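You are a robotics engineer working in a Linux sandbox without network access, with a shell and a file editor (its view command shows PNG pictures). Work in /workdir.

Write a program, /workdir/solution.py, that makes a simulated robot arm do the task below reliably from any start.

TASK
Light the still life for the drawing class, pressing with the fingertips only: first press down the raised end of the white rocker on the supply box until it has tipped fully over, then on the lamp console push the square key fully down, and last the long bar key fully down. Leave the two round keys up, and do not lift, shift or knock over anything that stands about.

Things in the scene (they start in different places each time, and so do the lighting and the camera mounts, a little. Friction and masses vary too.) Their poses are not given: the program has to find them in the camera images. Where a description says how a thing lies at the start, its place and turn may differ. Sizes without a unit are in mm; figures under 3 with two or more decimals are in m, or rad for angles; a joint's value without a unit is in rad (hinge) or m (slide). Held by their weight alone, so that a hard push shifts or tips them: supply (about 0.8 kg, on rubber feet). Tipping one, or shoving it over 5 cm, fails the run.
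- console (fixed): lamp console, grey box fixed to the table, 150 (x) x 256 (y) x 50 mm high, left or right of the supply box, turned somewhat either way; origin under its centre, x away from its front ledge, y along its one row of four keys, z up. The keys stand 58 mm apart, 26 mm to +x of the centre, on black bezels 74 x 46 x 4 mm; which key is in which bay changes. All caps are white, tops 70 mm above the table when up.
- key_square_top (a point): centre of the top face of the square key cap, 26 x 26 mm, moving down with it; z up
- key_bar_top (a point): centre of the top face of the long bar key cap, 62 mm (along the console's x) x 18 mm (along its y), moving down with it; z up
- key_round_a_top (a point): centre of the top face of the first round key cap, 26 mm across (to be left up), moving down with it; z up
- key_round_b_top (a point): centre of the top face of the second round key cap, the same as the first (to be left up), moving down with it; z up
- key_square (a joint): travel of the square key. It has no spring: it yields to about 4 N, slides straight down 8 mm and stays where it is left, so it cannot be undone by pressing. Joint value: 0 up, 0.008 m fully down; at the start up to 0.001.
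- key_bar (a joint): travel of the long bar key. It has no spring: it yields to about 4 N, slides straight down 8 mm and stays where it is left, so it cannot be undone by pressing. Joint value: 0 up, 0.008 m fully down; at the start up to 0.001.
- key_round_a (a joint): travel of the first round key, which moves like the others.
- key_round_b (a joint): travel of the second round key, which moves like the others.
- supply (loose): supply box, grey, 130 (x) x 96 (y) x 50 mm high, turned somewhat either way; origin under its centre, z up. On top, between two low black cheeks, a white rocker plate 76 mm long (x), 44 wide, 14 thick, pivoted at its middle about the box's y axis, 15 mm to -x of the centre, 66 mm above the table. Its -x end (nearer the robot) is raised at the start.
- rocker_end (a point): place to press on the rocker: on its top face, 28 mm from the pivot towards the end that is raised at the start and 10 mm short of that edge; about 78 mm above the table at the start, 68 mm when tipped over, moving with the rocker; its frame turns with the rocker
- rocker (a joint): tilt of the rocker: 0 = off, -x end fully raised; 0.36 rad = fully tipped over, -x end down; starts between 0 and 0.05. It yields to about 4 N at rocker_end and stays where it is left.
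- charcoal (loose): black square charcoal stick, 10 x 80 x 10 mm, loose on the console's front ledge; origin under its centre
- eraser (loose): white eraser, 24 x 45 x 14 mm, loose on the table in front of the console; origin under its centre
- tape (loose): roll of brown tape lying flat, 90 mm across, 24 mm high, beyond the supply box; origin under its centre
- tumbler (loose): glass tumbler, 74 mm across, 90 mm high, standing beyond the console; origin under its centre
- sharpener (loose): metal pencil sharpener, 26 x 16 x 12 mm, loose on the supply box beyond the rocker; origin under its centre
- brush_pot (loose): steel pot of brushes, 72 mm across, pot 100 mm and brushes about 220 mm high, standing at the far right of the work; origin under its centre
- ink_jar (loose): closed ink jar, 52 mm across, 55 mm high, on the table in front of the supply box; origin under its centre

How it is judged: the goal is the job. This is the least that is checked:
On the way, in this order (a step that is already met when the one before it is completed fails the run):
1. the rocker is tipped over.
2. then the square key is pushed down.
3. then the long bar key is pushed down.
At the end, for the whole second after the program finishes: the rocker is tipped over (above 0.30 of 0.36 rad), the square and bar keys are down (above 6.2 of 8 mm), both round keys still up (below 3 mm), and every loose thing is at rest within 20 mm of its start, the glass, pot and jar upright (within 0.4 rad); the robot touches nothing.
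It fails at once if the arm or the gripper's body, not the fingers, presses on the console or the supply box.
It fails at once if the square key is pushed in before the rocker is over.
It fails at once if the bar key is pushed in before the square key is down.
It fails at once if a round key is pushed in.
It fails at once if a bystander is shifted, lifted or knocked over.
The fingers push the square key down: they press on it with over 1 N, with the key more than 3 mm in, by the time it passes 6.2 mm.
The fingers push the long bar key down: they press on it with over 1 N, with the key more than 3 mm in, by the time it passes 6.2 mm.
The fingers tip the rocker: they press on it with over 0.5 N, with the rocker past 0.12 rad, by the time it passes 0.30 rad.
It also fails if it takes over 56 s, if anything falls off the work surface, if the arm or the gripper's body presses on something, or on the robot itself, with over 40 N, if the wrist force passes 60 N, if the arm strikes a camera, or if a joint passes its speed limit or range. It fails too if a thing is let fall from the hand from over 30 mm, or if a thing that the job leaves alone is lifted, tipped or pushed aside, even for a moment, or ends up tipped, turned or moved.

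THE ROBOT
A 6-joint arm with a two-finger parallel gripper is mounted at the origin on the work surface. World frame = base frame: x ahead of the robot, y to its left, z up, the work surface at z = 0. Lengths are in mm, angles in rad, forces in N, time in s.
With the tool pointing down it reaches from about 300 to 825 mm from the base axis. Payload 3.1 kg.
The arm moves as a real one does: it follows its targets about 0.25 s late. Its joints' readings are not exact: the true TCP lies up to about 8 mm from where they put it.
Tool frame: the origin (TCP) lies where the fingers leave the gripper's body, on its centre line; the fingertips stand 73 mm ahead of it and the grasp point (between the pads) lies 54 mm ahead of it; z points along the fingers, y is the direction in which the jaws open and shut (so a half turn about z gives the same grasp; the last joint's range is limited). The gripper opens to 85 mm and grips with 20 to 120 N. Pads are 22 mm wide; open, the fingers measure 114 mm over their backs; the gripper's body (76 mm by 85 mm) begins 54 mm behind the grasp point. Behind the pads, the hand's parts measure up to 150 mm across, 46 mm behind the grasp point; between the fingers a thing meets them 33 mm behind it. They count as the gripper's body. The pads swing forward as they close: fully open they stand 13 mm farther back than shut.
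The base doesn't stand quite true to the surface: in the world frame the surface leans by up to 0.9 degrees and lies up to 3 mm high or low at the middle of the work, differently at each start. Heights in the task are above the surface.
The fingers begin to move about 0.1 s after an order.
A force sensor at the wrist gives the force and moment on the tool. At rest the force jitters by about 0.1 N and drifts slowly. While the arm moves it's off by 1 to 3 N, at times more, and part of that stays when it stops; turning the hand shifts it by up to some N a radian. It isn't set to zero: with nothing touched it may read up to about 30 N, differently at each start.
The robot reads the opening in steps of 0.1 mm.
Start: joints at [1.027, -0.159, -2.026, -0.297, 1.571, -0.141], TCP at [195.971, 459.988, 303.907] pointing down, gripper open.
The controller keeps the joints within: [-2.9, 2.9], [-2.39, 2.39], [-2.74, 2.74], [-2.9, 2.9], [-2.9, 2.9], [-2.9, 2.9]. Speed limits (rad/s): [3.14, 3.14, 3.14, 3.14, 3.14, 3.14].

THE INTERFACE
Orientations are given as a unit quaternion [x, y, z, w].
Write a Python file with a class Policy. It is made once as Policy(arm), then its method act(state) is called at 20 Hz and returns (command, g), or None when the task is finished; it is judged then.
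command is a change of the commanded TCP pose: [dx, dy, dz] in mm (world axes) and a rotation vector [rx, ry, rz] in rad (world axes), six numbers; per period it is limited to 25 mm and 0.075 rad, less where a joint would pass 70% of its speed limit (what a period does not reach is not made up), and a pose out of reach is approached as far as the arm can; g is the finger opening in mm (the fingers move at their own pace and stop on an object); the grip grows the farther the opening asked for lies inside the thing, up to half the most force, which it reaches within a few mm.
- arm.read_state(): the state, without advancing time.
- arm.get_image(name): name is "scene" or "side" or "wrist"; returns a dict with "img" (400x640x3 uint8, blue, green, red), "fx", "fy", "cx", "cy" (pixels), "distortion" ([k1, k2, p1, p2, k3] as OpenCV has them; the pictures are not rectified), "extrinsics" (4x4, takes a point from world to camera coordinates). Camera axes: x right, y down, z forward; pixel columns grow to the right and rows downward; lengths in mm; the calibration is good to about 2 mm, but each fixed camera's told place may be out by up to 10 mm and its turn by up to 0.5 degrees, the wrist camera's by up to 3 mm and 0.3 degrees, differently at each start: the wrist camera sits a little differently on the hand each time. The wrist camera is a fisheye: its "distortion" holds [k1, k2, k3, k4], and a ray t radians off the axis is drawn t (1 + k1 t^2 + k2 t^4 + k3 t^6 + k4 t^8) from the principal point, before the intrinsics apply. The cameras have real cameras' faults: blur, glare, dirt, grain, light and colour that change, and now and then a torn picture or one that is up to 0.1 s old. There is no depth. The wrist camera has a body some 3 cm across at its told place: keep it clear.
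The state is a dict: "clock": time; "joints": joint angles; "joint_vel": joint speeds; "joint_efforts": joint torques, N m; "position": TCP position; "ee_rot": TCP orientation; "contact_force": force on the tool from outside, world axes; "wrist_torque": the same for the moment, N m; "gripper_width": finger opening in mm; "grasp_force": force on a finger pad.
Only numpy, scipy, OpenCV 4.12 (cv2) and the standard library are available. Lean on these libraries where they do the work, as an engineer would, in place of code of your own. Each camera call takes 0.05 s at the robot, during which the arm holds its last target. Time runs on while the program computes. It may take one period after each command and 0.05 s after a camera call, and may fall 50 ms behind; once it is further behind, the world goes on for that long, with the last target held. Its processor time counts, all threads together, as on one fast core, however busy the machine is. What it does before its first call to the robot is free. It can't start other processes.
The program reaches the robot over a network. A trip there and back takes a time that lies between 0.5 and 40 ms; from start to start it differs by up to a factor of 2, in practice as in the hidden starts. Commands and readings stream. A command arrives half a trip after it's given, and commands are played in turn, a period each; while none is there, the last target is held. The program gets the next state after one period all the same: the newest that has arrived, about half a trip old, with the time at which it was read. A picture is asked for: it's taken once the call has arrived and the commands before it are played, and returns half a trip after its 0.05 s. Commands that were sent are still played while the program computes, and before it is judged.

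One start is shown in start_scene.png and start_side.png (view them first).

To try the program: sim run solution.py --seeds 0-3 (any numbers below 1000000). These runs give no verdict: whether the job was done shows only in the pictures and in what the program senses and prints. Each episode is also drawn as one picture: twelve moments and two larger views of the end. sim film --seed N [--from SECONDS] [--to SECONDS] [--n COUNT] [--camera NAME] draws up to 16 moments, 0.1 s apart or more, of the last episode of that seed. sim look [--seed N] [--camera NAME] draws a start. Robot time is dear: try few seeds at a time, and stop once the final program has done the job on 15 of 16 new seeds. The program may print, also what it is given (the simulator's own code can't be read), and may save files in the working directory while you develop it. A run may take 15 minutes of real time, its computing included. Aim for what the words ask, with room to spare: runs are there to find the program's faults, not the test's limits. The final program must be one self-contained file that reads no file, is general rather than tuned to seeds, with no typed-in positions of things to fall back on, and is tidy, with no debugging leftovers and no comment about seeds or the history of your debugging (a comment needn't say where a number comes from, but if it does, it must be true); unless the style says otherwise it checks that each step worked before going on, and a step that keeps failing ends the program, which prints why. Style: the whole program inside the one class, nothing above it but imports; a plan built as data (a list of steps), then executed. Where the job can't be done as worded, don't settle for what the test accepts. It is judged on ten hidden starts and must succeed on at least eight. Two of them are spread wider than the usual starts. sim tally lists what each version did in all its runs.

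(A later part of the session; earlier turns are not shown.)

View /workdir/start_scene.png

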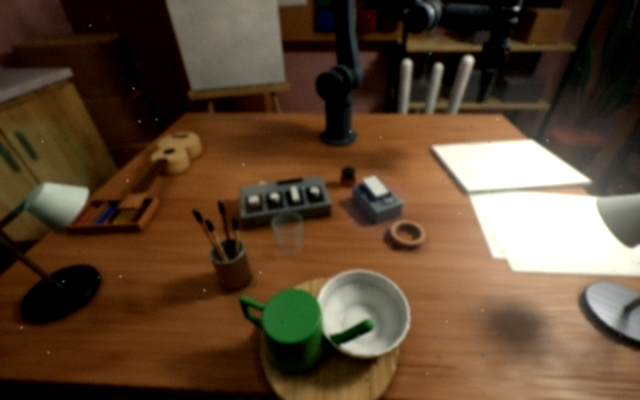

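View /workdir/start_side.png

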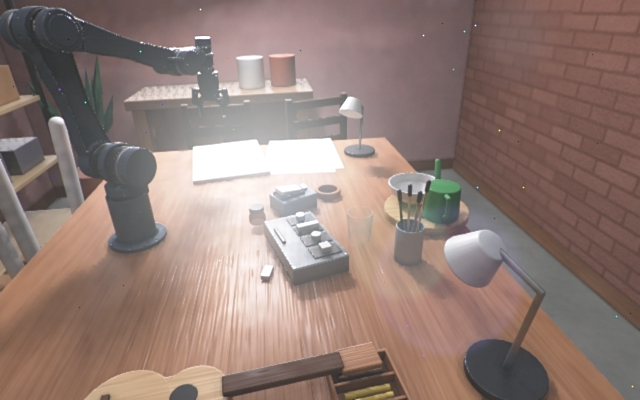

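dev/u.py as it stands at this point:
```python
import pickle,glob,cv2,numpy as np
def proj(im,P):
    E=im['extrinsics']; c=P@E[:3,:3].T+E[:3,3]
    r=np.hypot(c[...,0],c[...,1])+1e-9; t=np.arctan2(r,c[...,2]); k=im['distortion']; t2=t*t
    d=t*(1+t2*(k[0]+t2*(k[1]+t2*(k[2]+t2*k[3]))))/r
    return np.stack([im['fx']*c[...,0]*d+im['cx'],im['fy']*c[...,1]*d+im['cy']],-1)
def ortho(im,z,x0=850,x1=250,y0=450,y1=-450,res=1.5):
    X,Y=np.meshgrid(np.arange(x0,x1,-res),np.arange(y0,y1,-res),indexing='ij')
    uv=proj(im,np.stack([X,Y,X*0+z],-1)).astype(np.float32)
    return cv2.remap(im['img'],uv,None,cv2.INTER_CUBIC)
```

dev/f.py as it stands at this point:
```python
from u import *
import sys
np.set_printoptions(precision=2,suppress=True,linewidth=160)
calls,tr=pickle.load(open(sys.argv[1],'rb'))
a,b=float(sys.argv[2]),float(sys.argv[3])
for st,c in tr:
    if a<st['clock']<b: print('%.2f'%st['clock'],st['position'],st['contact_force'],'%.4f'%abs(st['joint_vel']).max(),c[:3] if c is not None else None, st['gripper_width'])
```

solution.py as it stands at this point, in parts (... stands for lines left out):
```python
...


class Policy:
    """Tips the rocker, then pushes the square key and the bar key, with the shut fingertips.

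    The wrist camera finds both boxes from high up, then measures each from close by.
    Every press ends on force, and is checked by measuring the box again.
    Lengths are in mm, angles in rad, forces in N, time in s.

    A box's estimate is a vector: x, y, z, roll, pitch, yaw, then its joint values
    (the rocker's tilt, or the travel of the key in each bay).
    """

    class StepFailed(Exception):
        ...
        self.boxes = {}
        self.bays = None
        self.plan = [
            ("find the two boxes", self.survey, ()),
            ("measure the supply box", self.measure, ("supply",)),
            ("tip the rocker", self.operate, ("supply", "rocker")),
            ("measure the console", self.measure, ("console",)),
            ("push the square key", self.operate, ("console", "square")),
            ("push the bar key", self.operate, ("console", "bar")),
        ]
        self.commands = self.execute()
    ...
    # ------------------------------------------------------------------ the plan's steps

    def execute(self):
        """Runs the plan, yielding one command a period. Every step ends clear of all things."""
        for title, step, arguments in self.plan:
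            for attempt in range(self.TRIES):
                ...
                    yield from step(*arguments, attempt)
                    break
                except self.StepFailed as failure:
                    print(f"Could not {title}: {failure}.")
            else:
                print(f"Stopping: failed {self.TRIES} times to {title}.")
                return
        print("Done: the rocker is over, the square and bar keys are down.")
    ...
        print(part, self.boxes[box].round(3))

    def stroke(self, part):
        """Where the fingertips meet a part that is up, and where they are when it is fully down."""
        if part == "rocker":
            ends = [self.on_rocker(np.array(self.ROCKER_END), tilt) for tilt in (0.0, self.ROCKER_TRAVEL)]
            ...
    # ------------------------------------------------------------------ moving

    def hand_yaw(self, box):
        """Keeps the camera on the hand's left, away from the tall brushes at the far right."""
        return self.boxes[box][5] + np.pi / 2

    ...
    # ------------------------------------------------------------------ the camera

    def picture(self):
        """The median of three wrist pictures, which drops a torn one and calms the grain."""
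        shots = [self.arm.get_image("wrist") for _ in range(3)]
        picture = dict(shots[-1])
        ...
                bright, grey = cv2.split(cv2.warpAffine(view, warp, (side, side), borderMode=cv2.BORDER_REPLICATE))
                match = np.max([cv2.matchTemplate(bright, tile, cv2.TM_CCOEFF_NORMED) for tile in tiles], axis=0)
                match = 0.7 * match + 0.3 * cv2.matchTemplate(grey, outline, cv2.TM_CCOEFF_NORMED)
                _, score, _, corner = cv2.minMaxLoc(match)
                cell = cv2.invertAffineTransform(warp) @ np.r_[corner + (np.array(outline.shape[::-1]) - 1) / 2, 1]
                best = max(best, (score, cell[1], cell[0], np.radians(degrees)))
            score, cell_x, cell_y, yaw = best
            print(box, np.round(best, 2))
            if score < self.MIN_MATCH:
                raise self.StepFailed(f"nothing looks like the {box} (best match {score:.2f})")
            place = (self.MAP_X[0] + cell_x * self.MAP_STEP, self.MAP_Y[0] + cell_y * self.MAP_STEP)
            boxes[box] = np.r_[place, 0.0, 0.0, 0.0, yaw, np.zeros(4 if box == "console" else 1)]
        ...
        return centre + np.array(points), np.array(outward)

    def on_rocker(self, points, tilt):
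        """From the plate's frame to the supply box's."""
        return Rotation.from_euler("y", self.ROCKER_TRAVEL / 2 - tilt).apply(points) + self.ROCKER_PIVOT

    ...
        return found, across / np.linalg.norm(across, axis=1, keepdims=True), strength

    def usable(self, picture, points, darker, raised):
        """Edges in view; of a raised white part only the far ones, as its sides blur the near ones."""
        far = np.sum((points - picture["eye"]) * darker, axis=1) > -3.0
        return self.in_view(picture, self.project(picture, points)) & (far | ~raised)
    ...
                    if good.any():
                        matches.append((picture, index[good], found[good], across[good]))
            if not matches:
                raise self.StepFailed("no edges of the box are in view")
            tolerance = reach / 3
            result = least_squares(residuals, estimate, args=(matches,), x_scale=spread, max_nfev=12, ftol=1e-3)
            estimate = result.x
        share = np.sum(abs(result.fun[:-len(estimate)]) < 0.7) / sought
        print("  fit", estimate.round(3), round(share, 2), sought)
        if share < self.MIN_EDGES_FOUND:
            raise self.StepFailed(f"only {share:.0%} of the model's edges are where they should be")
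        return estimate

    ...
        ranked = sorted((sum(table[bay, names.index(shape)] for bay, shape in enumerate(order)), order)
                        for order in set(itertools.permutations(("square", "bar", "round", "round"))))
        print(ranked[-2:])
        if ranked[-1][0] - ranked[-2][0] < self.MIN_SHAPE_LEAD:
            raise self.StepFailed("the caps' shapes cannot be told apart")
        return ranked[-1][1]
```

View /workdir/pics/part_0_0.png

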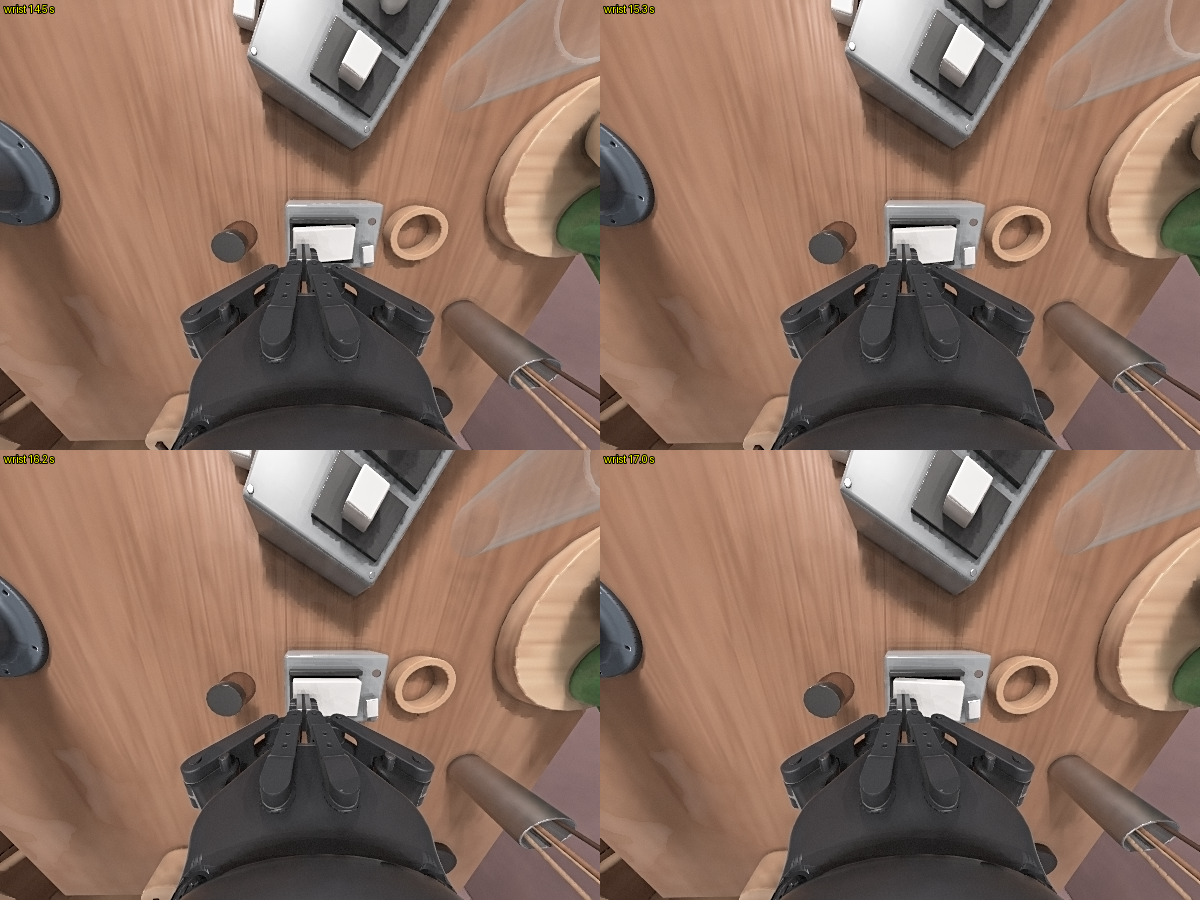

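```bash
cd /workdir; cat > solution.py <<'E'
import itertools

import cv2
import numpy as np
from scipy.optimize import least_squares
from scipy.spatial.transform import Rotation


class Policy:
    """Tips the rocker, then pushes the square key and the bar key, with the shut fingertips.

    The wrist camera finds both boxes from high up, then measures each from close by.
    Every press ends on force and is checked by measuring the box again.
    Lengths are in mm, angles in rad, forces in N, time in s.

    A box's estimate is a vector: x, y, z, roll, pitch, yaw, then its joint values
    (the rocker's tilt, or the travel of the key in each bay).
    """

    class StepFailed(Exception):
        """A step did not do what it should, and may be tried again."""

    class JobSpoilt(Exception):
        """Something happened that cannot be undone."""

    # The plan
    TRIES = 3
    LAST_START = 46.0  # a try begun later than this might overrun the time allowed

    # The robot
    PERIOD = 0.05
    FINGER_LENGTH = 73.0
    SPEED = 420.0
    ACCELERATION = 1300.0
    TURN_SPEED = 1.35
    MIN_REACH = 315.0
    LAST_CLEAR_ROW = 228  # the fingers hide the wrist picture below this row

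    # The things, in their own frames
    CONSOLE, SUPPLY = (150.0, 256.0), (130.0, 96.0)
    BEZEL, BEZEL_TOP = (74.0, 46.0), 54.0
    CAPS, CAP_TOP = {"square": (26.0, 26.0), "bar": (62.0, 18.0), "round": (26.0, 26.0)}, 70.0
    KEY_ROW_X = 26.0
    BAYS_Y = (-87.0, -29.0, 29.0, 87.0)
    KEY_TRAVEL = 8.0
    ROCKER = (76.0, 44.0)
    ROCKER_PIVOT = (-15.0, 0.0, 66.0)
    ROCKER_END = (-28.0, 0.0, 7.0)  # from the pivot, in the plate's frame
    ROCKER_TRAVEL = 0.36

    # Looking
    SURVEY_VIEWS = ((380.0, 190.0, 390.0), (380.0, 0.0, 390.0), (380.0, -190.0, 390.0))  # of the TCP
    SURVEY_SHIFTS = (0.0, 70.0, -40.0)  # along x, one for each try
    MAP_X, MAP_Y, MAP_STEP = (200.0, 760.0), (-500.0, 500.0), 2.5
    CLOSE_VIEWS = {  # of the camera, in the box's frame
        "supply": ((-15.0, 30.0, 270.0), (-15.0, -70.0, 270.0)),
        "console": ((-35.0, 45.0, 275.0), (20.0, -15.0, 275.0), (-35.0, -75.0, 275.0)),
    }
    CLOSE_SHIFT = (-20.0, 0.0, 15.0)  # added on each new try, to get away from glare
    MIN_MATCH = 0.45
    MIN_CONTRAST = 0.06
    MIN_EDGES_FOUND = 0.45
    MIN_SHAPE_LEAD = 0.3

    # Pressing
    HOVER = 35.0
    STANDOFF = 8.0
    PRESS_SPEED = 7.0
    STOP_FORCE = 12.0
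    MAX_SIDE_FORCE = 18.0
    OVERTRAVEL = 9.0
    STOP_TOLERANCE = 6.5
    SEEN_TO_MOVE = 0.6  # share of its travel by which a pressed part must be seen to have moved

    def __init__(self, arm):
        self.arm = arm
        self.state = None
        self.goal = None  # commanded position and orientation
        self.camera_on_hand = None
        self.boxes = {}
        self.start_values = {}
        self.bays = None  # the caps' shapes, in the order of BAYS_Y
        self.plan = [
            ("find the two boxes", self.survey, ()),
            ("measure the supply box", self.inspect, ("supply",)),
            ("tip the rocker", self.operate, ("supply", "rocker")),
            ("measure the console", self.inspect, ("console",)),
            ("push the square key", self.operate, ("console", "square")),
            ("push the bar key", self.operate, ("console", "bar")),
        ]
        self.commands = self.execute()

    def act(self, state):
        self.state = state
        command = next(self.commands, None)
        return None if command is None else (command, 0.0)

    # ---------------------------------------------------------------- the plan's steps

    def execute(self):
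        """Runs the plan, yielding one command a period. Every step ends clear of all things."""
        self.take_pose_as_goal()
        for title, step, arguments in self.plan:
            for attempt in range(self.TRIES):
                if self.state["clock"] > self.LAST_START:
                    print(f"Stopping: no time left to {title}.")
                    return
                try:
                    yield from step(*arguments, attempt)
                    break
                except self.StepFailed as failure:
                    print(f"Could not {title}: {failure}.")
                except self.JobSpoilt as failure:
                    print(f"Stopping: {failure}.")
                    return
            else:
                print(f"Stopping: failed {self.TRIES} times to {title}.")
                return
        print("Done: the rocker is over, the square and bar keys are down, the round keys are up.")

    def survey(self, attempt):
        places = np.add(self.SURVEY_VIEWS, (self.SURVEY_SHIFTS[attempt], 0.0, 0.0))
        pictures = yield from self.photograph(places, 0.0)
        view = self.top_view(pictures)
        self.boxes = {box: self.find_box(box, view) for box in self.CLOSE_VIEWS}

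    def inspect(self, box, attempt):
        """The first close look at a box. The last try starts from a fresh survey."""
        if attempt == self.TRIES - 1:
            pictures = yield from self.photograph(np.add(self.SURVEY_VIEWS, (self.SURVEY_SHIFTS[1], 0.0, 0.0)), 0.0)
            self.boxes[box] = self.find_box(box, self.top_view(pictures))
        yield from self.measure(box, attempt)
        self.start_values[box] = self.boxes[box][6:]

    def operate(self, box, part, attempt):
        """Presses a part until it stops, then checks that it stopped where it should and has moved."""
        top, bottom = self.stroke(part)
        stop_height = yield from self.press(top, bottom, self.hand_yaw(box))
        yield from self.measure(box, attempt)
        moved = self.boxes[box][6:] - self.start_values[box]
        if part == "rocker":
            share = moved[0] / self.ROCKER_TRAVEL
        else:
            shares = moved / self.KEY_TRAVEL
            share = shares[self.bays.index(part)]
            if shares[np.equal(self.bays, "round")].max() > self.SEEN_TO_MOVE:
                raise self.JobSpoilt("a round key has gone down")
        if stop_height is None:
            raise self.StepFailed("the fingers met no firm stop")
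        if abs(stop_height - bottom[2]) > self.STOP_TOLERANCE:
            raise self.StepFailed(f"the fingers stopped {stop_height - bottom[2]:+.1f} mm from the stroke's end")
        if share < self.SEEN_TO_MOVE:
            raise self.StepFailed(f"it is seen to have moved by only {share:.0%} of its travel")
        print(f"Pressed the {part} to its stop; it is seen to have moved by {share:.0%} of its travel.")

    def measure(self, box, attempt):
        """Refines a box's estimate from close views."""
        yaw = self.hand_yaw(box)
        eyes = self.to_world(self.boxes[box], self.CLOSE_VIEWS[box] + attempt * np.array(self.CLOSE_SHIFT))
        pictures = yield from self.photograph(eyes - self.pointing_down(yaw).apply(self.camera_on_hand), yaw)
        self.boxes[box] = self.fit_supply(pictures) if box == "supply" else self.fit_console(pictures)

    def stroke(self, part):
        """Where the fingertips meet a part that is up, and where they are when it is fully down."""
        if part == "rocker":
            ends = [self.on_rocker(self.ROCKER_END, tilt) for tilt in (0.0, self.ROCKER_TRAVEL)]
            return self.to_world(self.boxes["supply"], np.array(ends))
        y = self.BAYS_Y[self.bays.index(part)]
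        ends = [(self.KEY_ROW_X, y, self.CAP_TOP - travel) for travel in (0.0, self.KEY_TRAVEL)]
        return self.to_world(self.boxes["console"], np.array(ends))

    # ---------------------------------------------------------------- moving

    def hand_yaw(self, box):
        """Keeps the camera on the hand's left, away from the tall brushes at the far right."""
        return self.boxes[box][5] + np.pi / 2

    @staticmethod
    def pointing_down(yaw):
        return Rotation.from_euler("xz", (np.pi, yaw))

    def take_pose_as_goal(self):
        self.goal = np.array(self.state["position"], float), Rotation.from_quat(self.state["ee_rot"])

    def glide(self, place, yaw):
        """Takes the commanded pose smoothly along a straight line, the tool pointing down."""
        shift = place - self.goal[0]
        turn = (self.pointing_down(yaw) * self.goal[1].inv()).as_rotvec()
        distance = np.linalg.norm(shift)
        duration = max(np.pi / 2 * distance / self.SPEED,
                       np.pi / 2 * np.linalg.norm(turn) / self.TURN_SPEED,
                       np.pi * np.sqrt(distance / 2 / self.ACCELERATION))
        phase = np.linspace(0.0, np.pi, int(duration / self.PERIOD) + 2)
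        for share in np.diff(-np.cos(phase)) / 2:
            yield np.r_[shift, turn] * share
        self.goal = place, self.pointing_down(yaw)

    def settle(self):
        """Waits for the arm to catch up with its commands."""
        for period in range(30):
            yield np.zeros(6)
            if period >= 6 and np.abs(self.state["joint_vel"]).max() < 0.012:
                break
        self.take_pose_as_goal()

    def press(self, top, bottom, yaw):
        """Takes the fingertips from top towards bottom until they meet a firm stop, then lifts them.

        Returns the fingertips' height at the stop, or None if there was none.
        """
        up = np.array([0.0, 0.0, 1.0])
        along = (bottom - top) / (top[2] - bottom[2])
        start = top + self.FINGER_LENGTH * up - self.STANDOFF * along
        hover = start + self.HOVER * up
        yield from self.glide(hover, yaw)
        yield from self.glide(start, yaw)
        yield from self.settle()
        readings = []
        for _ in range(3):
            readings.append(self.state["contact_force"])
            yield np.zeros(6)
        step = along * self.PRESS_SPEED * self.PERIOD
        place, stop_height = self.goal[0], None
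        while place[2] - self.FINGER_LENGTH > bottom[2] - self.OVERTRAVEL:
            yield np.r_[step, np.zeros(3)]
            place = place + step
            force = self.state["contact_force"] - np.mean(readings, axis=0)
            if force[2] > self.STOP_FORCE or np.linalg.norm(force[:2]) > self.MAX_SIDE_FORCE:
                stop_height = self.state["position"][2] - self.FINGER_LENGTH
                break
        for _ in range(3):  # takes the load off before the quick lift, which would drag sideways
            yield np.r_[up, np.zeros(3)]
        self.goal = place + 3 * up, self.goal[1]
        yield from self.glide(hover, yaw)
        return stop_height

    # ---------------------------------------------------------------- the camera

    def photograph(self, places, yaw):
        """Takes a picture from each of a row of TCP places, beginning at the nearer end."""
        distances = np.linalg.norm(places - self.goal[0], axis=1)
        pictures = []
        for place in places if distances[0] <= distances[-1] else places[::-1]:
            outwards = max(1.0, self.MIN_REACH / np.linalg.norm(place[:2]))
            yield from self.glide(place * (outwards, outwards, 1.0), yaw)
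            yield from self.settle()
            pictures.append(self.picture())
        return pictures

    def picture(self):
        """The median of three wrist pictures, which drops a torn one and calms the grain."""
        shots = [self.arm.get_image("wrist") for _ in range(3)]
        picture = dict(shots[-1])
        picture["img"] = np.sort([shot["img"] for shot in shots], axis=0)[1].astype(np.float32)
        picture["grey"] = cv2.GaussianBlur(picture["img"].mean(axis=2), (0, 0), 0.7)
        picture["eye"] = np.linalg.inv(picture["extrinsics"])[:3, 3]
        self.camera_on_hand = self.goal[1].inv().apply(picture["eye"] - self.goal[0])
        return picture

    @staticmethod
    def project(picture, points):
        extrinsics = picture["extrinsics"]
        local = (points.reshape(-1, 3) @ extrinsics[:3, :3].T + extrinsics[:3, 3])[:, None]
        matrix = np.array([[picture["fx"], 0, picture["cx"]], [0, picture["fy"], picture["cy"]], [0, 0, 1]])
        pixels = cv2.fisheye.distortPoints(local[..., :2] / local[..., 2:], matrix, picture["distortion"])
        return pixels.reshape(*points.shape[:-1], 2)

    @staticmethod
    def sample(image, pixels):
        return cv2.remap(image, pixels.astype(np.float32), None, cv2.INTER_LINEAR, borderMode=cv2.BORDER_REPLICATE)

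    def in_view(self, picture, pixels):
        last = (picture["img"].shape[1] - 3, self.LAST_CLEAR_ROW)
        return np.all((pixels > 2) & (pixels < last), axis=-1)

    @staticmethod
    def to_world(frame, points):
        return points @ Rotation.from_euler("xyz", frame[3:6]).as_matrix().T + frame[:3]

    # ---------------------------------------------------------------- finding the boxes

    def top_view(self, pictures):
        """Blends the pictures into a map at about the keys' height, in two layers: whiteness and greyness."""
        x, y = np.meshgrid(np.arange(*self.MAP_X, self.MAP_STEP), np.arange(*self.MAP_Y, self.MAP_STEP),
                           indexing="ij")
        points = np.dstack([x, y, np.full_like(x, (self.BEZEL_TOP + self.CAP_TOP) / 2)])
        total, weights = 0.0, 0.0
        for picture in pictures:
            pixels = self.project(picture, points)
            low, high = picture["img"].min(axis=2), picture["img"].max(axis=2)
            layers = np.dstack([np.sqrt(low / low.mean()), (low + 1) / (high + 1)])
            rays = picture["eye"] - points
            steepness = rays[..., 2] / np.linalg.norm(rays, axis=2)
            weight = steepness ** 8 * self.in_view(picture, pixels)
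            total = total + weight[..., None] * self.sample(layers, pixels)
            weights = weights + weight
        seen = weights > 0
        view = total / np.where(seen, weights, 1.0)[..., None]
        view[~seen] = np.median(view[seen], axis=0)
        return view.astype(np.float32)

    def template(self, footprint, patches):
        """Draws patches (x, y, length, width, value) on a map tile a little larger than a box."""
        cells = np.add(footprint, 24.0) // self.MAP_STEP
        x, y = np.meshgrid(*[(np.arange(n) - (n - 1) / 2) * self.MAP_STEP for n in cells], indexing="ij")
        tile = np.zeros(x.shape, np.float32)
        for at_x, at_y, length, width, value in patches:
            tile[(abs(x - at_x) < length / 2) & (abs(y - at_y) < width / 2)] = value
        return cv2.GaussianBlur(tile, (0, 0), 1.0)

    def drawings(self, box):
        """A box's footprint and its possible looks from above: the console's bar may be in any bay."""
        black, grey, white = -0.2, 0.25, 0.7
        if box == "supply":
            pivot = self.ROCKER_PIVOT[0]
            return self.SUPPLY, [[(0, 0, *self.SUPPLY, grey), (pivot, 0, 80, 62, black),
                                  (pivot, 0, *self.ROCKER, white)]]
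        panel = [(0, 0, *self.CONSOLE, grey)]
        for y in self.BAYS_Y:
            panel += [(self.KEY_ROW_X, y, *self.BEZEL, black), (self.KEY_ROW_X, y, 26, 22, white)]
        return self.CONSOLE, [panel + [(self.KEY_ROW_X, y, *self.CAPS["bar"], white)] for y in self.BAYS_Y]

    def find_box(self, box, view):
        """A first estimate of a box, from matching its drawings against the map at every turn."""
        footprint, drawings = self.drawings(box)
        body = self.template(footprint, [(0, 0, *footprint, 1.0)])
        tiles = [self.template(footprint, drawing) for drawing in drawings]
        side = max(view.shape)
        centre = np.array([view.shape[1], view.shape[0]]) / 2
        best = (-np.inf,)
        for degrees in range(-68, 69, 4):
            warp = cv2.getRotationMatrix2D(tuple(centre), -degrees, 1.0)
            warp[:, 2] += side / 2 - centre
            white, grey = cv2.split(cv2.warpAffine(view, warp, (side, side), borderMode=cv2.BORDER_REPLICATE))
            match = np.max([cv2.matchTemplate(white, tile, cv2.TM_CCOEFF_NORMED) for tile in tiles], axis=0)
            match = 0.7 * match + 0.3 * cv2.matchTemplate(grey, body, cv2.TM_CCOEFF_NORMED)
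            _, score, _, corner = cv2.minMaxLoc(match)
            column, row = cv2.invertAffineTransform(warp) @ np.r_[corner + (np.array(body.shape[::-1]) - 1) / 2, 1]
            best = max(best, (score, row, column, np.radians(degrees)))
        score, row, column, yaw = best
        if score < self.MIN_MATCH:
            raise self.StepFailed(f"nothing looks like the {box} (best match {score:.2f})")
        x, y = self.MAP_X[0] + row * self.MAP_STEP, self.MAP_Y[0] + column * self.MAP_STEP
        return np.r_[x, y, 0.0, 0.0, 0.0, yaw, np.zeros(len(self.BAYS_Y) if box == "console" else 1)]

    # ---------------------------------------------------------------- measuring a box

    @staticmethod
    def outline(size, centre, disc=False):
        """Points round a level rectangle or disc, and the outward direction at each."""
        if disc:
            angles = np.linspace(0.0, 2 * np.pi, 32, endpoint=False)
            outward = np.c_[np.cos(angles), np.sin(angles), np.zeros_like(angles)]
            return centre + outward * size[0] / 2, outward
        points, outward = [], []
        for axis, sign in itertools.product((0, 1), (-1, 1)):
            half = size[1 - axis] / 2 - 1.5
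            for along in np.linspace(-half, half, int(2 * half / 3) + 1):
                outward.append(sign * np.eye(3)[axis])
                points.append(outward[-1] * size[axis] / 2 + along * np.eye(3)[1 - axis])
        return centre + np.array(points), np.array(outward)

    def cap_outline(self, bay, shape):
        return self.outline(self.CAPS[shape], (self.KEY_ROW_X, self.BAYS_Y[bay], self.CAP_TOP), shape == "round")

    def on_rocker(self, points, tilt):
        """From the plate's frame to the supply box's."""
        return Rotation.from_euler("y", self.ROCKER_TRAVEL / 2 - tilt).apply(points) + self.ROCKER_PIVOT

    def usable(self, picture, points, darker, raised):
        """Edges in view; of a raised white part only the far ones, as its sides blur the near ones."""
        far = np.sum((points - picture["eye"]) * darker, axis=1) > -3.0
        return self.in_view(picture, self.project(picture, points)) & (far | np.logical_not(raised))

    def find_edges(self, picture, points, darker, reach):
        """Searches up to reach either side of each point for a step down in brightness along darker.

        Returns each step's pixel, the direction searched in the picture, and the step's contrast.
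        """
        pixels = self.project(picture, points)
        across = self.project(picture, points + darker) - pixels
        offsets = np.arange(-reach - 1.0, reach + 1.01, 0.25)
        profile = self.sample(picture["grey"], pixels[:, None] + offsets[:, None] * across[:, None])
        before, after, offsets = profile[:, :-8], profile[:, 8:], offsets[4:-4]
        contrast = (before - after) / (profile.max(axis=1, keepdims=True) + 8.0)
        peak = np.argmax(contrast * (1 - 0.3 * (offsets / reach) ** 2), axis=1)
        found = pixels + offsets[peak, None] * across
        strength = contrast[np.arange(len(peak)), peak] * (abs(offsets[peak]) < reach)
        return found, across / np.linalg.norm(across, axis=1, keepdims=True), strength

    def fit(self, pictures, estimate, edges, darker, raised, reaches, spread):
        """Moves a model until its edges lie on those in the pictures, searching ever more narrowly.

        edges(joint values) gives the edge points in the box's frame, darker the direction of the
        dark side at each. The model is drawn gently towards the level pose it starts from,
        each entry according to its spread.
        """
        expected = np.r_[estimate[:3], 0.0, 0.0, estimate[5:]]

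        def residuals(guess, matches):
            points = self.to_world(guess, edges(guess[6:]))
            errors = [np.sum((self.project(picture, points[index]) - found) * across, axis=1)
                      for picture, index, found, across in matches]
            return np.concatenate(errors + [(guess - expected) / spread])

        for reach in reaches:
            points = self.to_world(estimate, edges(estimate[6:]))
            directions = self.to_world(estimate, darker) - estimate[:3]
            matches, sought = [], 0
            for picture in pictures:
                index = np.flatnonzero(self.usable(picture, points, directions, raised))
                found, across, strength = self.find_edges(picture, points, directions, reach)
                sought += len(index)
                index = index[strength[index] > self.MIN_CONTRAST]
                if len(index):
                    matches.append((picture, index, found[index], across[index]))
            if not matches:
                raise self.StepFailed("no edges of the box are in view")
            result = least_squares(residuals, estimate, args=(matches,), loss="soft_l1", f_scale=reach / 8,
                                   x_scale=spread, max_nfev=20, ftol=1e-3)
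            estimate = result.x
        share = np.sum(abs(result.fun[:-len(estimate)]) < 1.3) / sought
        if share < self.MIN_EDGES_FOUND:
            raise self.StepFailed(f"only {share:.0%} of the model's edges are where they should be")
        return estimate

    def fit_supply(self, pictures):
        plate, outward = self.outline(self.ROCKER, (0.0, 0.0, self.ROCKER_END[2]))
        spread = np.array([10.0, 10.0, 10.0, 0.003, 0.003, 0.1, 0.3])
        return self.fit(pictures, self.boxes["supply"], lambda tilt: self.on_rocker(plate, tilt[0]), outward,
                        True, (9.0, 6.0, 3.0, 2.0), spread)

    def fit_console(self, pictures):
        """Fits the bezels and the caps; on the first look the bezels alone, to then name the caps."""
        estimate, bays = self.boxes["console"], self.bays
        spread = np.array([10.0, 10.0, 10.0, 0.01, 0.01, 0.1, 8.0, 8.0, 8.0, 8.0])
        rims = [self.outline(self.BEZEL, (self.KEY_ROW_X, y, self.BEZEL_TOP)) for y in self.BAYS_Y]
        rim_points, rim_outward = map(np.vstack, zip(*rims))
        if bays is None:
            estimate = self.fit(pictures, estimate, lambda _: rim_points, -rim_outward, False,
                                (9.0, 6.0, 3.0), spread)
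            bays = self.name_caps(pictures, estimate)
        caps, cap_outward = zip(*[self.cap_outline(bay, shape) for bay, shape in enumerate(bays)])
        darker = np.vstack([-rim_outward, *cap_outward])

        def edges(travels):
            return np.vstack([rim_points] + [cap - (0.0, 0.0, travel) for cap, travel in zip(caps, travels)])

        estimate = self.fit(pictures, estimate, edges, darker, np.arange(len(darker)) >= len(rim_points),
                            (5.0, 3.0, 2.0), spread)
        self.bays = bays
        return estimate

    def cap_contrast(self, pictures, estimate, bay, shape):
        """How sharply a cap of this shape stands out in this bay, allowing for a small error of place."""
        cap, outward = self.cap_outline(bay, shape)
        darker = self.to_world(estimate, outward) - estimate[:3]
        best = 0.0
        for shift in itertools.product((-1.0, 0.0, 1.0), (-1.0, 0.0, 1.0), (-2.0, 0.0, 2.0)):
            points = self.to_world(estimate, cap + shift)
            contrasts = []
            for picture in pictures:
                pixels = self.project(picture, np.stack([points - 1.2 * darker, points + 1.2 * darker]))
                inner, outer = self.sample(picture["grey"], pixels)
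                contrast = (inner - outer) / (inner + outer + 8.0)
                contrasts.extend(contrast[self.usable(picture, points, darker, True)])
            if contrasts:
                best = max(best, np.sqrt(np.maximum(contrasts, 0.0)).mean() ** 2)
        return best

    def name_caps(self, pictures, estimate):
        """The order of the caps that suits the pictures best, provided it clearly does."""
        scores = [{shape: self.cap_contrast(pictures, estimate, bay, shape) for shape in self.CAPS}
                  for bay in range(len(self.BAYS_Y))]
        bests = [max(score.values()) for score in scores]
        if min(bests) <= 0.2 * np.median(bests):
            raise self.StepFailed("a bay shows no cap")
        ranked = sorted((sum(score[shape] / best for score, best, shape in zip(scores, bests, order)), order)
                        for order in set(itertools.permutations(("square", "bar", "round", "round"))))
        if ranked[-1][0] - ranked[-2][0] < self.MIN_SHAPE_LEAD:
            raise self.StepFailed("the caps' shapes cannot be told apart")
        return ranked[-1][1]
E
cat > dev/wrap.py <<'E'


import pickle, time
_Base = Policy
class Policy(_Base):
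    def __init__(s, arm):
        np.set_printoptions(suppress=True, linewidth=160)
        s.tr=[]; s.calls=[]
        super().__init__(arm)
    def act(s, st):
        r=super().act(st); s.tr.append((st, None if r is None else r[0]))
        if r is None or (st['clock']>54.5 and not hasattr(s,'dumped')):
            s.dumped=1
            name='/workdir/dev/data/c_%d.pkl'%(time.time()*1000); print(name,s.bays,s.boxes['supply'].round(2),s.boxes['console'].round(2))
            pickle.dump((s.calls,s.tr),open(name,'wb'))
        return r
    def rec(s,kind,pictures):
        s.calls.append((kind,[{**{k:v for k,v in p.items() if k!='grey'},'img':p['img'].astype(np.uint8)} for p in pictures],{k:v.copy() for k,v in s.boxes.items()},s.bays,s.state['clock']))
    def top_view(s,p): s.rec('find',p); return super().top_view(p)
    def fit_supply(s,p,*a): s.rec('supply',p); return super().fit_supply(p,*a)
    def fit_console(s,p,*a): s.rec('console',p); return super().fit_console(p,*a)
    def press(s,top,bottom,yaw):
        h=yield from super().press(top,bottom,yaw); print('  stop error',None if h is None else round(h-bottom[2],1),'at',s.state['clock']); return h
E
cat > dev/replay.py <<'E'
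import sys; sys.path.insert(0,'.')
from u import *
np.set_printoptions(suppress=True, linewidth=170,precision=2)
src=open('solution.py').read()
src=src.replace("        if share < self.MIN_EDGES_FOUND:","        self.notes.append('e%.2f'%share)\n        if share < self.MIN_EDGES_FOUND:")
src=src.replace("        if ranked[-1][0] - ranked[-2][0] <","        self.notes.append('lead%.2f min%.2f'%(ranked[-1][0] - ranked[-2][0],min(bests)/np.median(bests)))\n        if ranked[-1][0] - ranked[-2][0] <")
src=src.replace("            _, score, _, corner = cv2.minMaxLoc(match)","""            m=match.copy()
            for _j in range(3):
                _,s_,_,c_=cv2.minMaxLoc(m); cv2.circle(m,c_,14,-1,-1); self.cands.append((s_,cv2.invertAffineTransform(warp) @ np.r_[c_ + (np.array(body.shape[::-1]) - 1) / 2, 1]))
            _, score, _, corner = cv2.minMaxLoc(match)""")
src=src.replace("        score, row, column, yaw = best","""        score, row, column, yaw = best
        self.notes.append('%s %.2f/%.2f'%(box[:3],score,max(s for s,c in self.cands if np.hypot(c[0]-column,c[1]-row)>14))); self.cands=[]""")
ns={}; exec(src,ns); Policy=ns['Policy']
def prep(ps,fx=None):
    out=[]
    for q in ps:
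        q=dict(q); q['img']=q['img'].astype(np.float32)
        if fx: q['img']=fx(q['img']).astype(np.float32)
        q['grey']=cv2.GaussianBlur(q['img'].mean(2),(0,0),.7); out.append(q)
    return out
def replay(f,fx=None,jit=0):
    calls,tr=pickle.load(open(f,'rb')); p=Policy(None); p.notes=[]; p.cands=[]
    for kind,ps,boxes,bays,t in calls:
        ps=prep(ps,fx)
        try:
            if kind=='find':
                v=p.top_view(ps); p.boxes={b:p.find_box(b,v) for b in ('supply','console')}
                for b in p.boxes: p.boxes[b][[0,1,2,5]]+=jit*np.random.choice([-1,1],4)*[1,1,1,.007]
            else:
                old=p.boxes[kind]; new=p.boxes[kind]=getattr(p,'fit_'+kind)(ps); p.notes.append('d%.0f'%np.linalg.norm((new-old)[:3])+str(new[6:]))
        except p.StepFailed as e: p.notes.append('FAIL '+str(e)); break
    print(f[-10:-4],''.join(b[0] for b in p.bays or []),' '.join(p.notes))
if __name__=='__main__':
    for f in sys.argv[1:]: replay(f)
E
python3 dev/replay.py dev/data/b_*; cat solution.py dev/wrap.py > dev/run.py; sim run dev/run.py --seeds 2-5;  python3 dev/replay.py dev/data/c_*
```

```text
320162 bsrr sup 0.89/0.54 con 0.78/0.57 e1.00 d5[-0.03] e1.00 d1[0.35] e0.74 lead1.22 min0.96 e0.92 d5[1.49 0.22 2.2  2.15] e0.88 d0[2.01 8.7  2.57 2.38] e0.90 d0[8.57 8.97 2.41 2.05]
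320775 srbr sup 0.85/0.55 con 0.81/0.55 e1.00 d6[0.] e1.00 d2[0.37] e0.75 lead1.04 min0.80 e0.89 d5[ 1.8   1.76 -0.13  0.87] e0.87 d0[ 9.88  1.53 -0.29  0.82] e0.88 d0[9.88 1.68 7.19 0.57]
seed 2: ran (42.62 s, 0.68 s of it while the program computed)
  peaks (forces smoothed over 0.04 s; joint_speed as a share of its limit): {'wrist_N': 27.63, 'joint_speed': 0.39}
  printed:
      stop error 0.3 at 15.1083
    Pressed the rocker to its stop; it is seen to have moved by 105% of its travel.
      stop error -0.6 at 27.475
    Pressed the square to its stop; it is seen to have moved by 98% of its travel.
      stop error -0.2 at 36.9917
    Pressed the bar to its stop; it is seen to have moved by 99% of its travel.
    Done: the rocker is over, the square and bar keys are down, the round keys are up.
    /workdir/dev/data/c_1799213569527.pkl ('round', 'square', 'round', 'bar') [ 557.05 -137.44   -3.54    0.     -0.     -0.22    0.38] [497.86 135.64  -0.36   0.01  -0.01  -0.19   2.84  10.15   1.03   8.44]
seed 3: ran (43.17 s, 0.68 s of it while the program computed)
  peaks (forces smoothed over 0.04 s; joint_speed as a share of its limit): {'wrist_N': 29.08, 'joint_speed': 0.38}
  printed:
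      stop error -1.3 at 15.1667
    Pressed the rocker to its stop; it is seen to have moved by 95% of its travel.
      stop error -3.0 at 27.9167
    Pressed the square to its stop; it is seen to have moved by 102% of its travel.
      stop error -2.4 at 37.5333
    Pressed the bar to its stop; it is seen to have moved by 88% of its travel.
    Done: the rocker is over, the square and bar keys are down, the round keys are up.
    /workdir/dev/data/c_1799213568606.pkl ('square', 'round', 'bar', 'round') [475.3   61.56  -2.7    0.    -0.    -0.65   0.38] [ 364.12 -204.65   -5.      0.     -0.01   -0.35   10.13    2.83    7.61    1.27]
seed 4: ran (41.9 s, 0.68 s of it while the program computed)
  peaks (forces smoothed over 0.04 s; joint_speed as a share of its limit): {'wrist_N': 23.51, 'joint_speed': 0.38}
  printed:
      stop error 2.2 at 14.8
    Pressed the rocker to its stop; it is seen to have moved by 98% of its travel.
      stop error 2.3 at 26.9833
    Pressed the square to its stop; it is seen to have moved by 91% of its travel.
      stop error 2.0 at 36.3917
    Pressed the bar to its stop; it is seen to have moved by 97% of its travel.
    Done: the rocker is over, the square and bar keys are down, the round keys are up.
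    /workdir/dev/data/c_1799213569502.pkl ('round', 'round', 'bar', 'square') [476.25 -67.29   0.52   0.    -0.    -0.39   0.37] [555.74 228.18  -2.27  -0.     0.    -0.46   3.27   1.19   8.21   8.18]
seed 5: ran (43.93 s, 0.68 s of it while the program computed)
  peaks (forces smoothed over 0.04 s; joint_speed as a share of its limit): {'wrist_N': 22.71, 'joint_speed': 0.26}
  printed:
      stop error 1.4 at 14.925
    Pressed the rocker to its stop; it is seen to have moved by 99% of its travel.
      stop error -0.2 at 27.8333
    Pressed the square to its stop; it is seen to have moved by 93% of its travel.
      stop error -0.4 at 37.7583
    Pressed the bar to its stop; it is seen to have moved by 95% of its travel.
    Done: the rocker is over, the square and bar keys are down, the round keys are up.
    /workdir/dev/data/c_1799213571225.pkl ('round', 'round', 'bar', 'square') [565.76 137.83  -1.28   0.    -0.    -0.12   0.35] [ 563.27 -189.03   -4.01    0.01    0.01    0.05    2.74    3.3     8.61    9.28]
seed 2 drawn, picture: /workdir/pics/film_11_2.png
seed 3 drawn, picture: /workdir/pics/film_11_3.png
seed 4 drawn, picture: /workdir/pics/film_11_4.png
seed 5 drawn, picture: /workdir/pics/film_11_5.png
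4 run
568606 srbr sup 0.88/0.56 con 0.78/0.61 e1.00 d4[0.03] e1.00 d0[0.38] e0.85 lead1.13 min0.89 e0.91 d6[2.39 2.47 0.58 1.31] e0.93 d0[10.57  2.86  0.68  1.38] e0.95 d0[10.13  2.83  7.61  1.27]
569502 rrbs sup 0.88/0.54 con 0.75/0.51 e1.00 d2[0.02] e1.00 d1[0.37] e0.84 lead1.14 min0.86 e0.93 d4[3.4  1.52 0.46 1.19] e0.89 d0[3.76 1.61 0.65 8.49] e0.88 d0[3.27 1.19 8.21 8.18]
569527 rsrb sup 0.89/0.53 con 0.84/0.63 e1.00 d7[0.] e1.00 d1[0.38] e0.86 lead1.14 min0.79 e0.92 d5[2.55 1.86 1.01 0.51] e0.91 d0[3.08 9.66 1.2  0.42] e0.89 d0[ 2.84 10.15  1.03  8.44]
571225 rrbs sup 0.81/0.55 con 0.76/0.59 e1.00 d2[-0.] e1.00 d1[0.35] e0.63 lead1.16 min0.90 e0.82 d5[2.   3.01 1.04 1.45] e0.81 d0[2.47 3.33 1.27 8.89] e0.76 d0[2.74 3.3  8.61 9.28]
```

View /workdir/pics/film_11_5.png

```bash
cd /workdir; cat > dev/show2.py <<'E'
from u import *
import sys
rows=[]
for f in sys.argv[1:]:
    calls,tr=pickle.load(open(f,'rb'))
    con=[c for c in calls if c[0]=='console']
    rows.append(np.hstack([p['img'] for p in con[0][1]]))
    print([(c[0],round(c[4],1)) for c in calls])
cv2.imwrite('dev/o.png',np.vstack(rows))
E
python3 dev/show2.py dev/data/c_*; python3 dev/f.py dev/data/c_1799213568606.pkl 26.6 27.6
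```

View /workdir/dev/o.png

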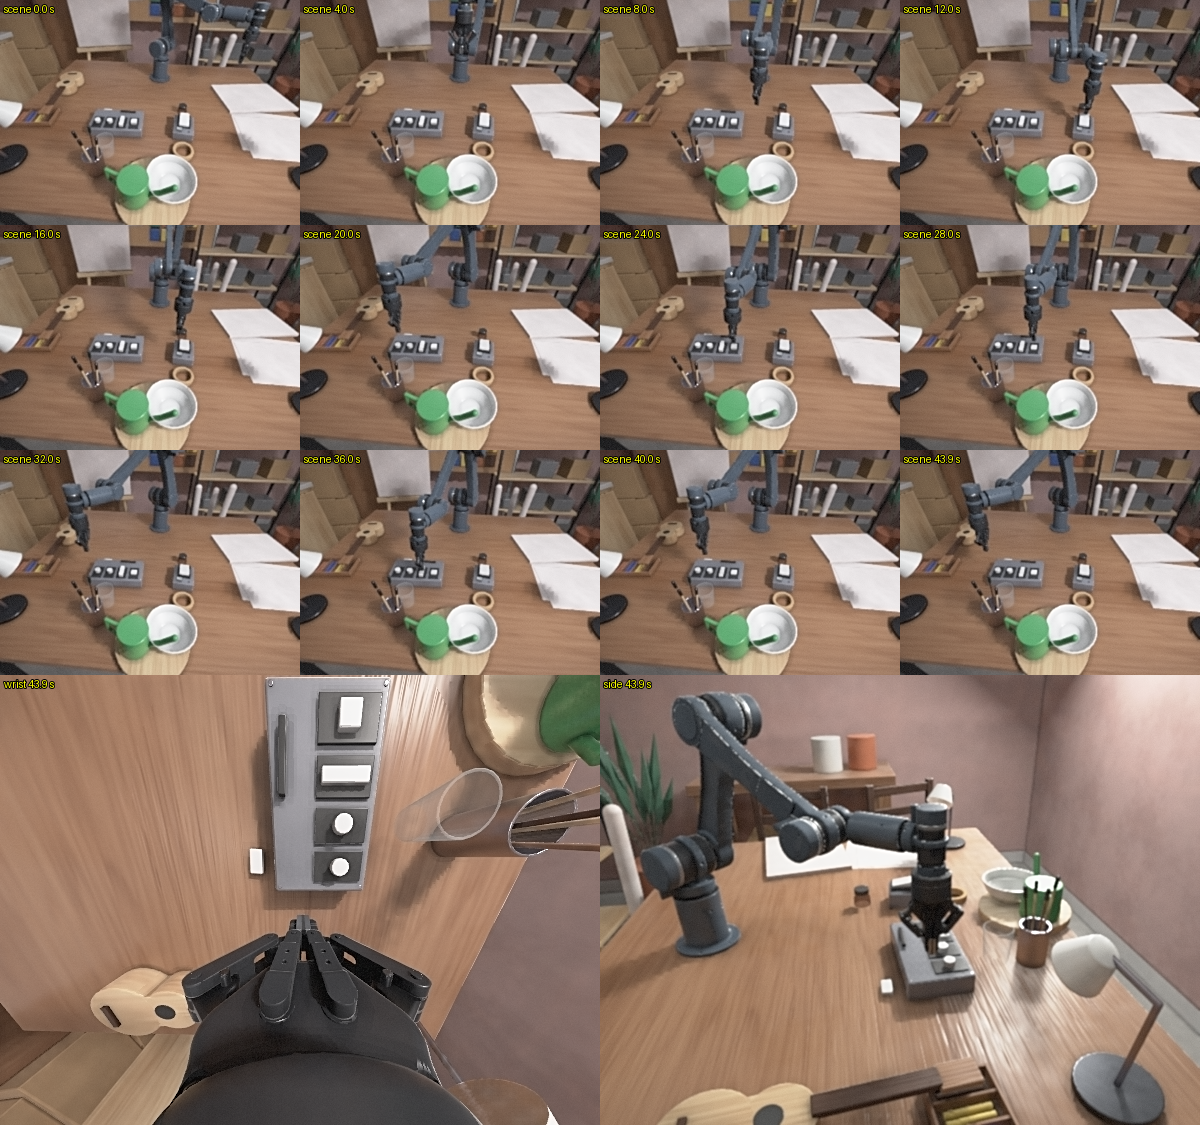

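```text
[('find', 5.4), ('supply', 9.4), ('supply', 17.7), ('console', 22.3), ('console', 32.0), ('console', 41.6)]
[('find', 5.3), ('supply', 9.7), ('supply', 17.1), ('console', 21.9), ('console', 31.1), ('console', 40.4)]
[('find', 5.3), ('supply', 9.8), ('supply', 17.5), ('console', 22.2), ('console', 31.4), ('console', 41.1)]
[('find', 5.3), ('supply', 9.8), ('supply', 17.3), ('console', 22.1), ('console', 32.2), ('console', 42.4)]
26.62 [ 358.22 -294.68  131.79] [0.95 2.1  4.15] 0.0282 [ 0.01 -0.   -0.35] -0.0
26.67 [ 358.22 -294.69  131.43] [0.88 2.04 4.12] 0.0281 [ 0.01 -0.   -0.35] -0.0
26.72 [ 358.22 -294.68  131.07] [0.84 2.1  4.06] 0.0281 [ 0.01 -0.   -0.35] -0.0
26.77 [ 358.23 -294.68  130.71] [1.   2.06 3.93] 0.0285 [ 0.01 -0.   -0.35] -0.0
26.82 [ 358.23 -294.69  130.35] [1.2  2.02 4.14] 0.0281 [ 0.01 -0.   -0.35] -0.0
26.87 [ 358.23 -294.68  130.  ] [1.   2.03 4.01] 0.0282 [ 0.01 -0.   -0.35] -0.0
26.92 [ 358.23 -294.69  129.64] [1.09 2.06 3.84] 0.0280 [ 0.01 -0.   -0.35] -0.0
26.97 [ 358.24 -294.68  129.28] [1.   2.09 3.96] 0.0288 [ 0.01 -0.   -0.35] -0.0
27.02 [ 358.25 -294.68  128.93] [1.07 1.95 4.03] 0.0288 [ 0.01 -0.   -0.35] -0.0
27.07 [ 358.24 -294.68  128.58] [1.19 1.8  3.88] 0.0297 [ 0.01 -0.   -0.35] -0.0
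27.12 [ 358.25 -294.68  128.22] [1.3  1.95 4.1 ] 0.0282 [ 0.01 -0.   -0.35] -0.0
27.17 [ 358.25 -294.67  127.87] [1.15 1.98 4.05] 0.0283 [ 0.01 -0.   -0.35] -0.0
27.22 [ 358.26 -294.68  127.52] [1.25 2.   3.82] 0.0280 [ 0.01 -0.   -0.35] -0.0
27.27 [ 358.32 -294.71  127.33] [-0.98  4.37  7.54] 0.0281 [ 0.01 -0.   -0.35] -0.0
27.32 [ 358.36 -294.73  127.2 ] [-3.68  7.25 12.4 ] 0.0287 [0. 0. 1.] -0.0
27.37 [ 358.4  -294.75  127.11] [-6.05  9.78 16.91] 0.0302 [0. 0. 1.] -0.0
27.42 [ 358.43 -294.76  127.01] [-8.45 12.31 20.65] 0.0236 [0. 0. 1.] -0.0
27.47 [ 358.46 -294.77  127.  ] [-9.5  13.19 21.97] 0.0026 [-0.04 -0.03  1.58] -0.0
27.52 [ 358.45 -294.76  126.99] [-9.5  13.21 21.77] 0.0010 [-0.12 -0.09  4.56] -0.0
27.57 [ 358.45 -294.76  126.99] [-9.5  13.13 21.78] 0.0008 [-0.19 -0.15  6.99] -0.0
```

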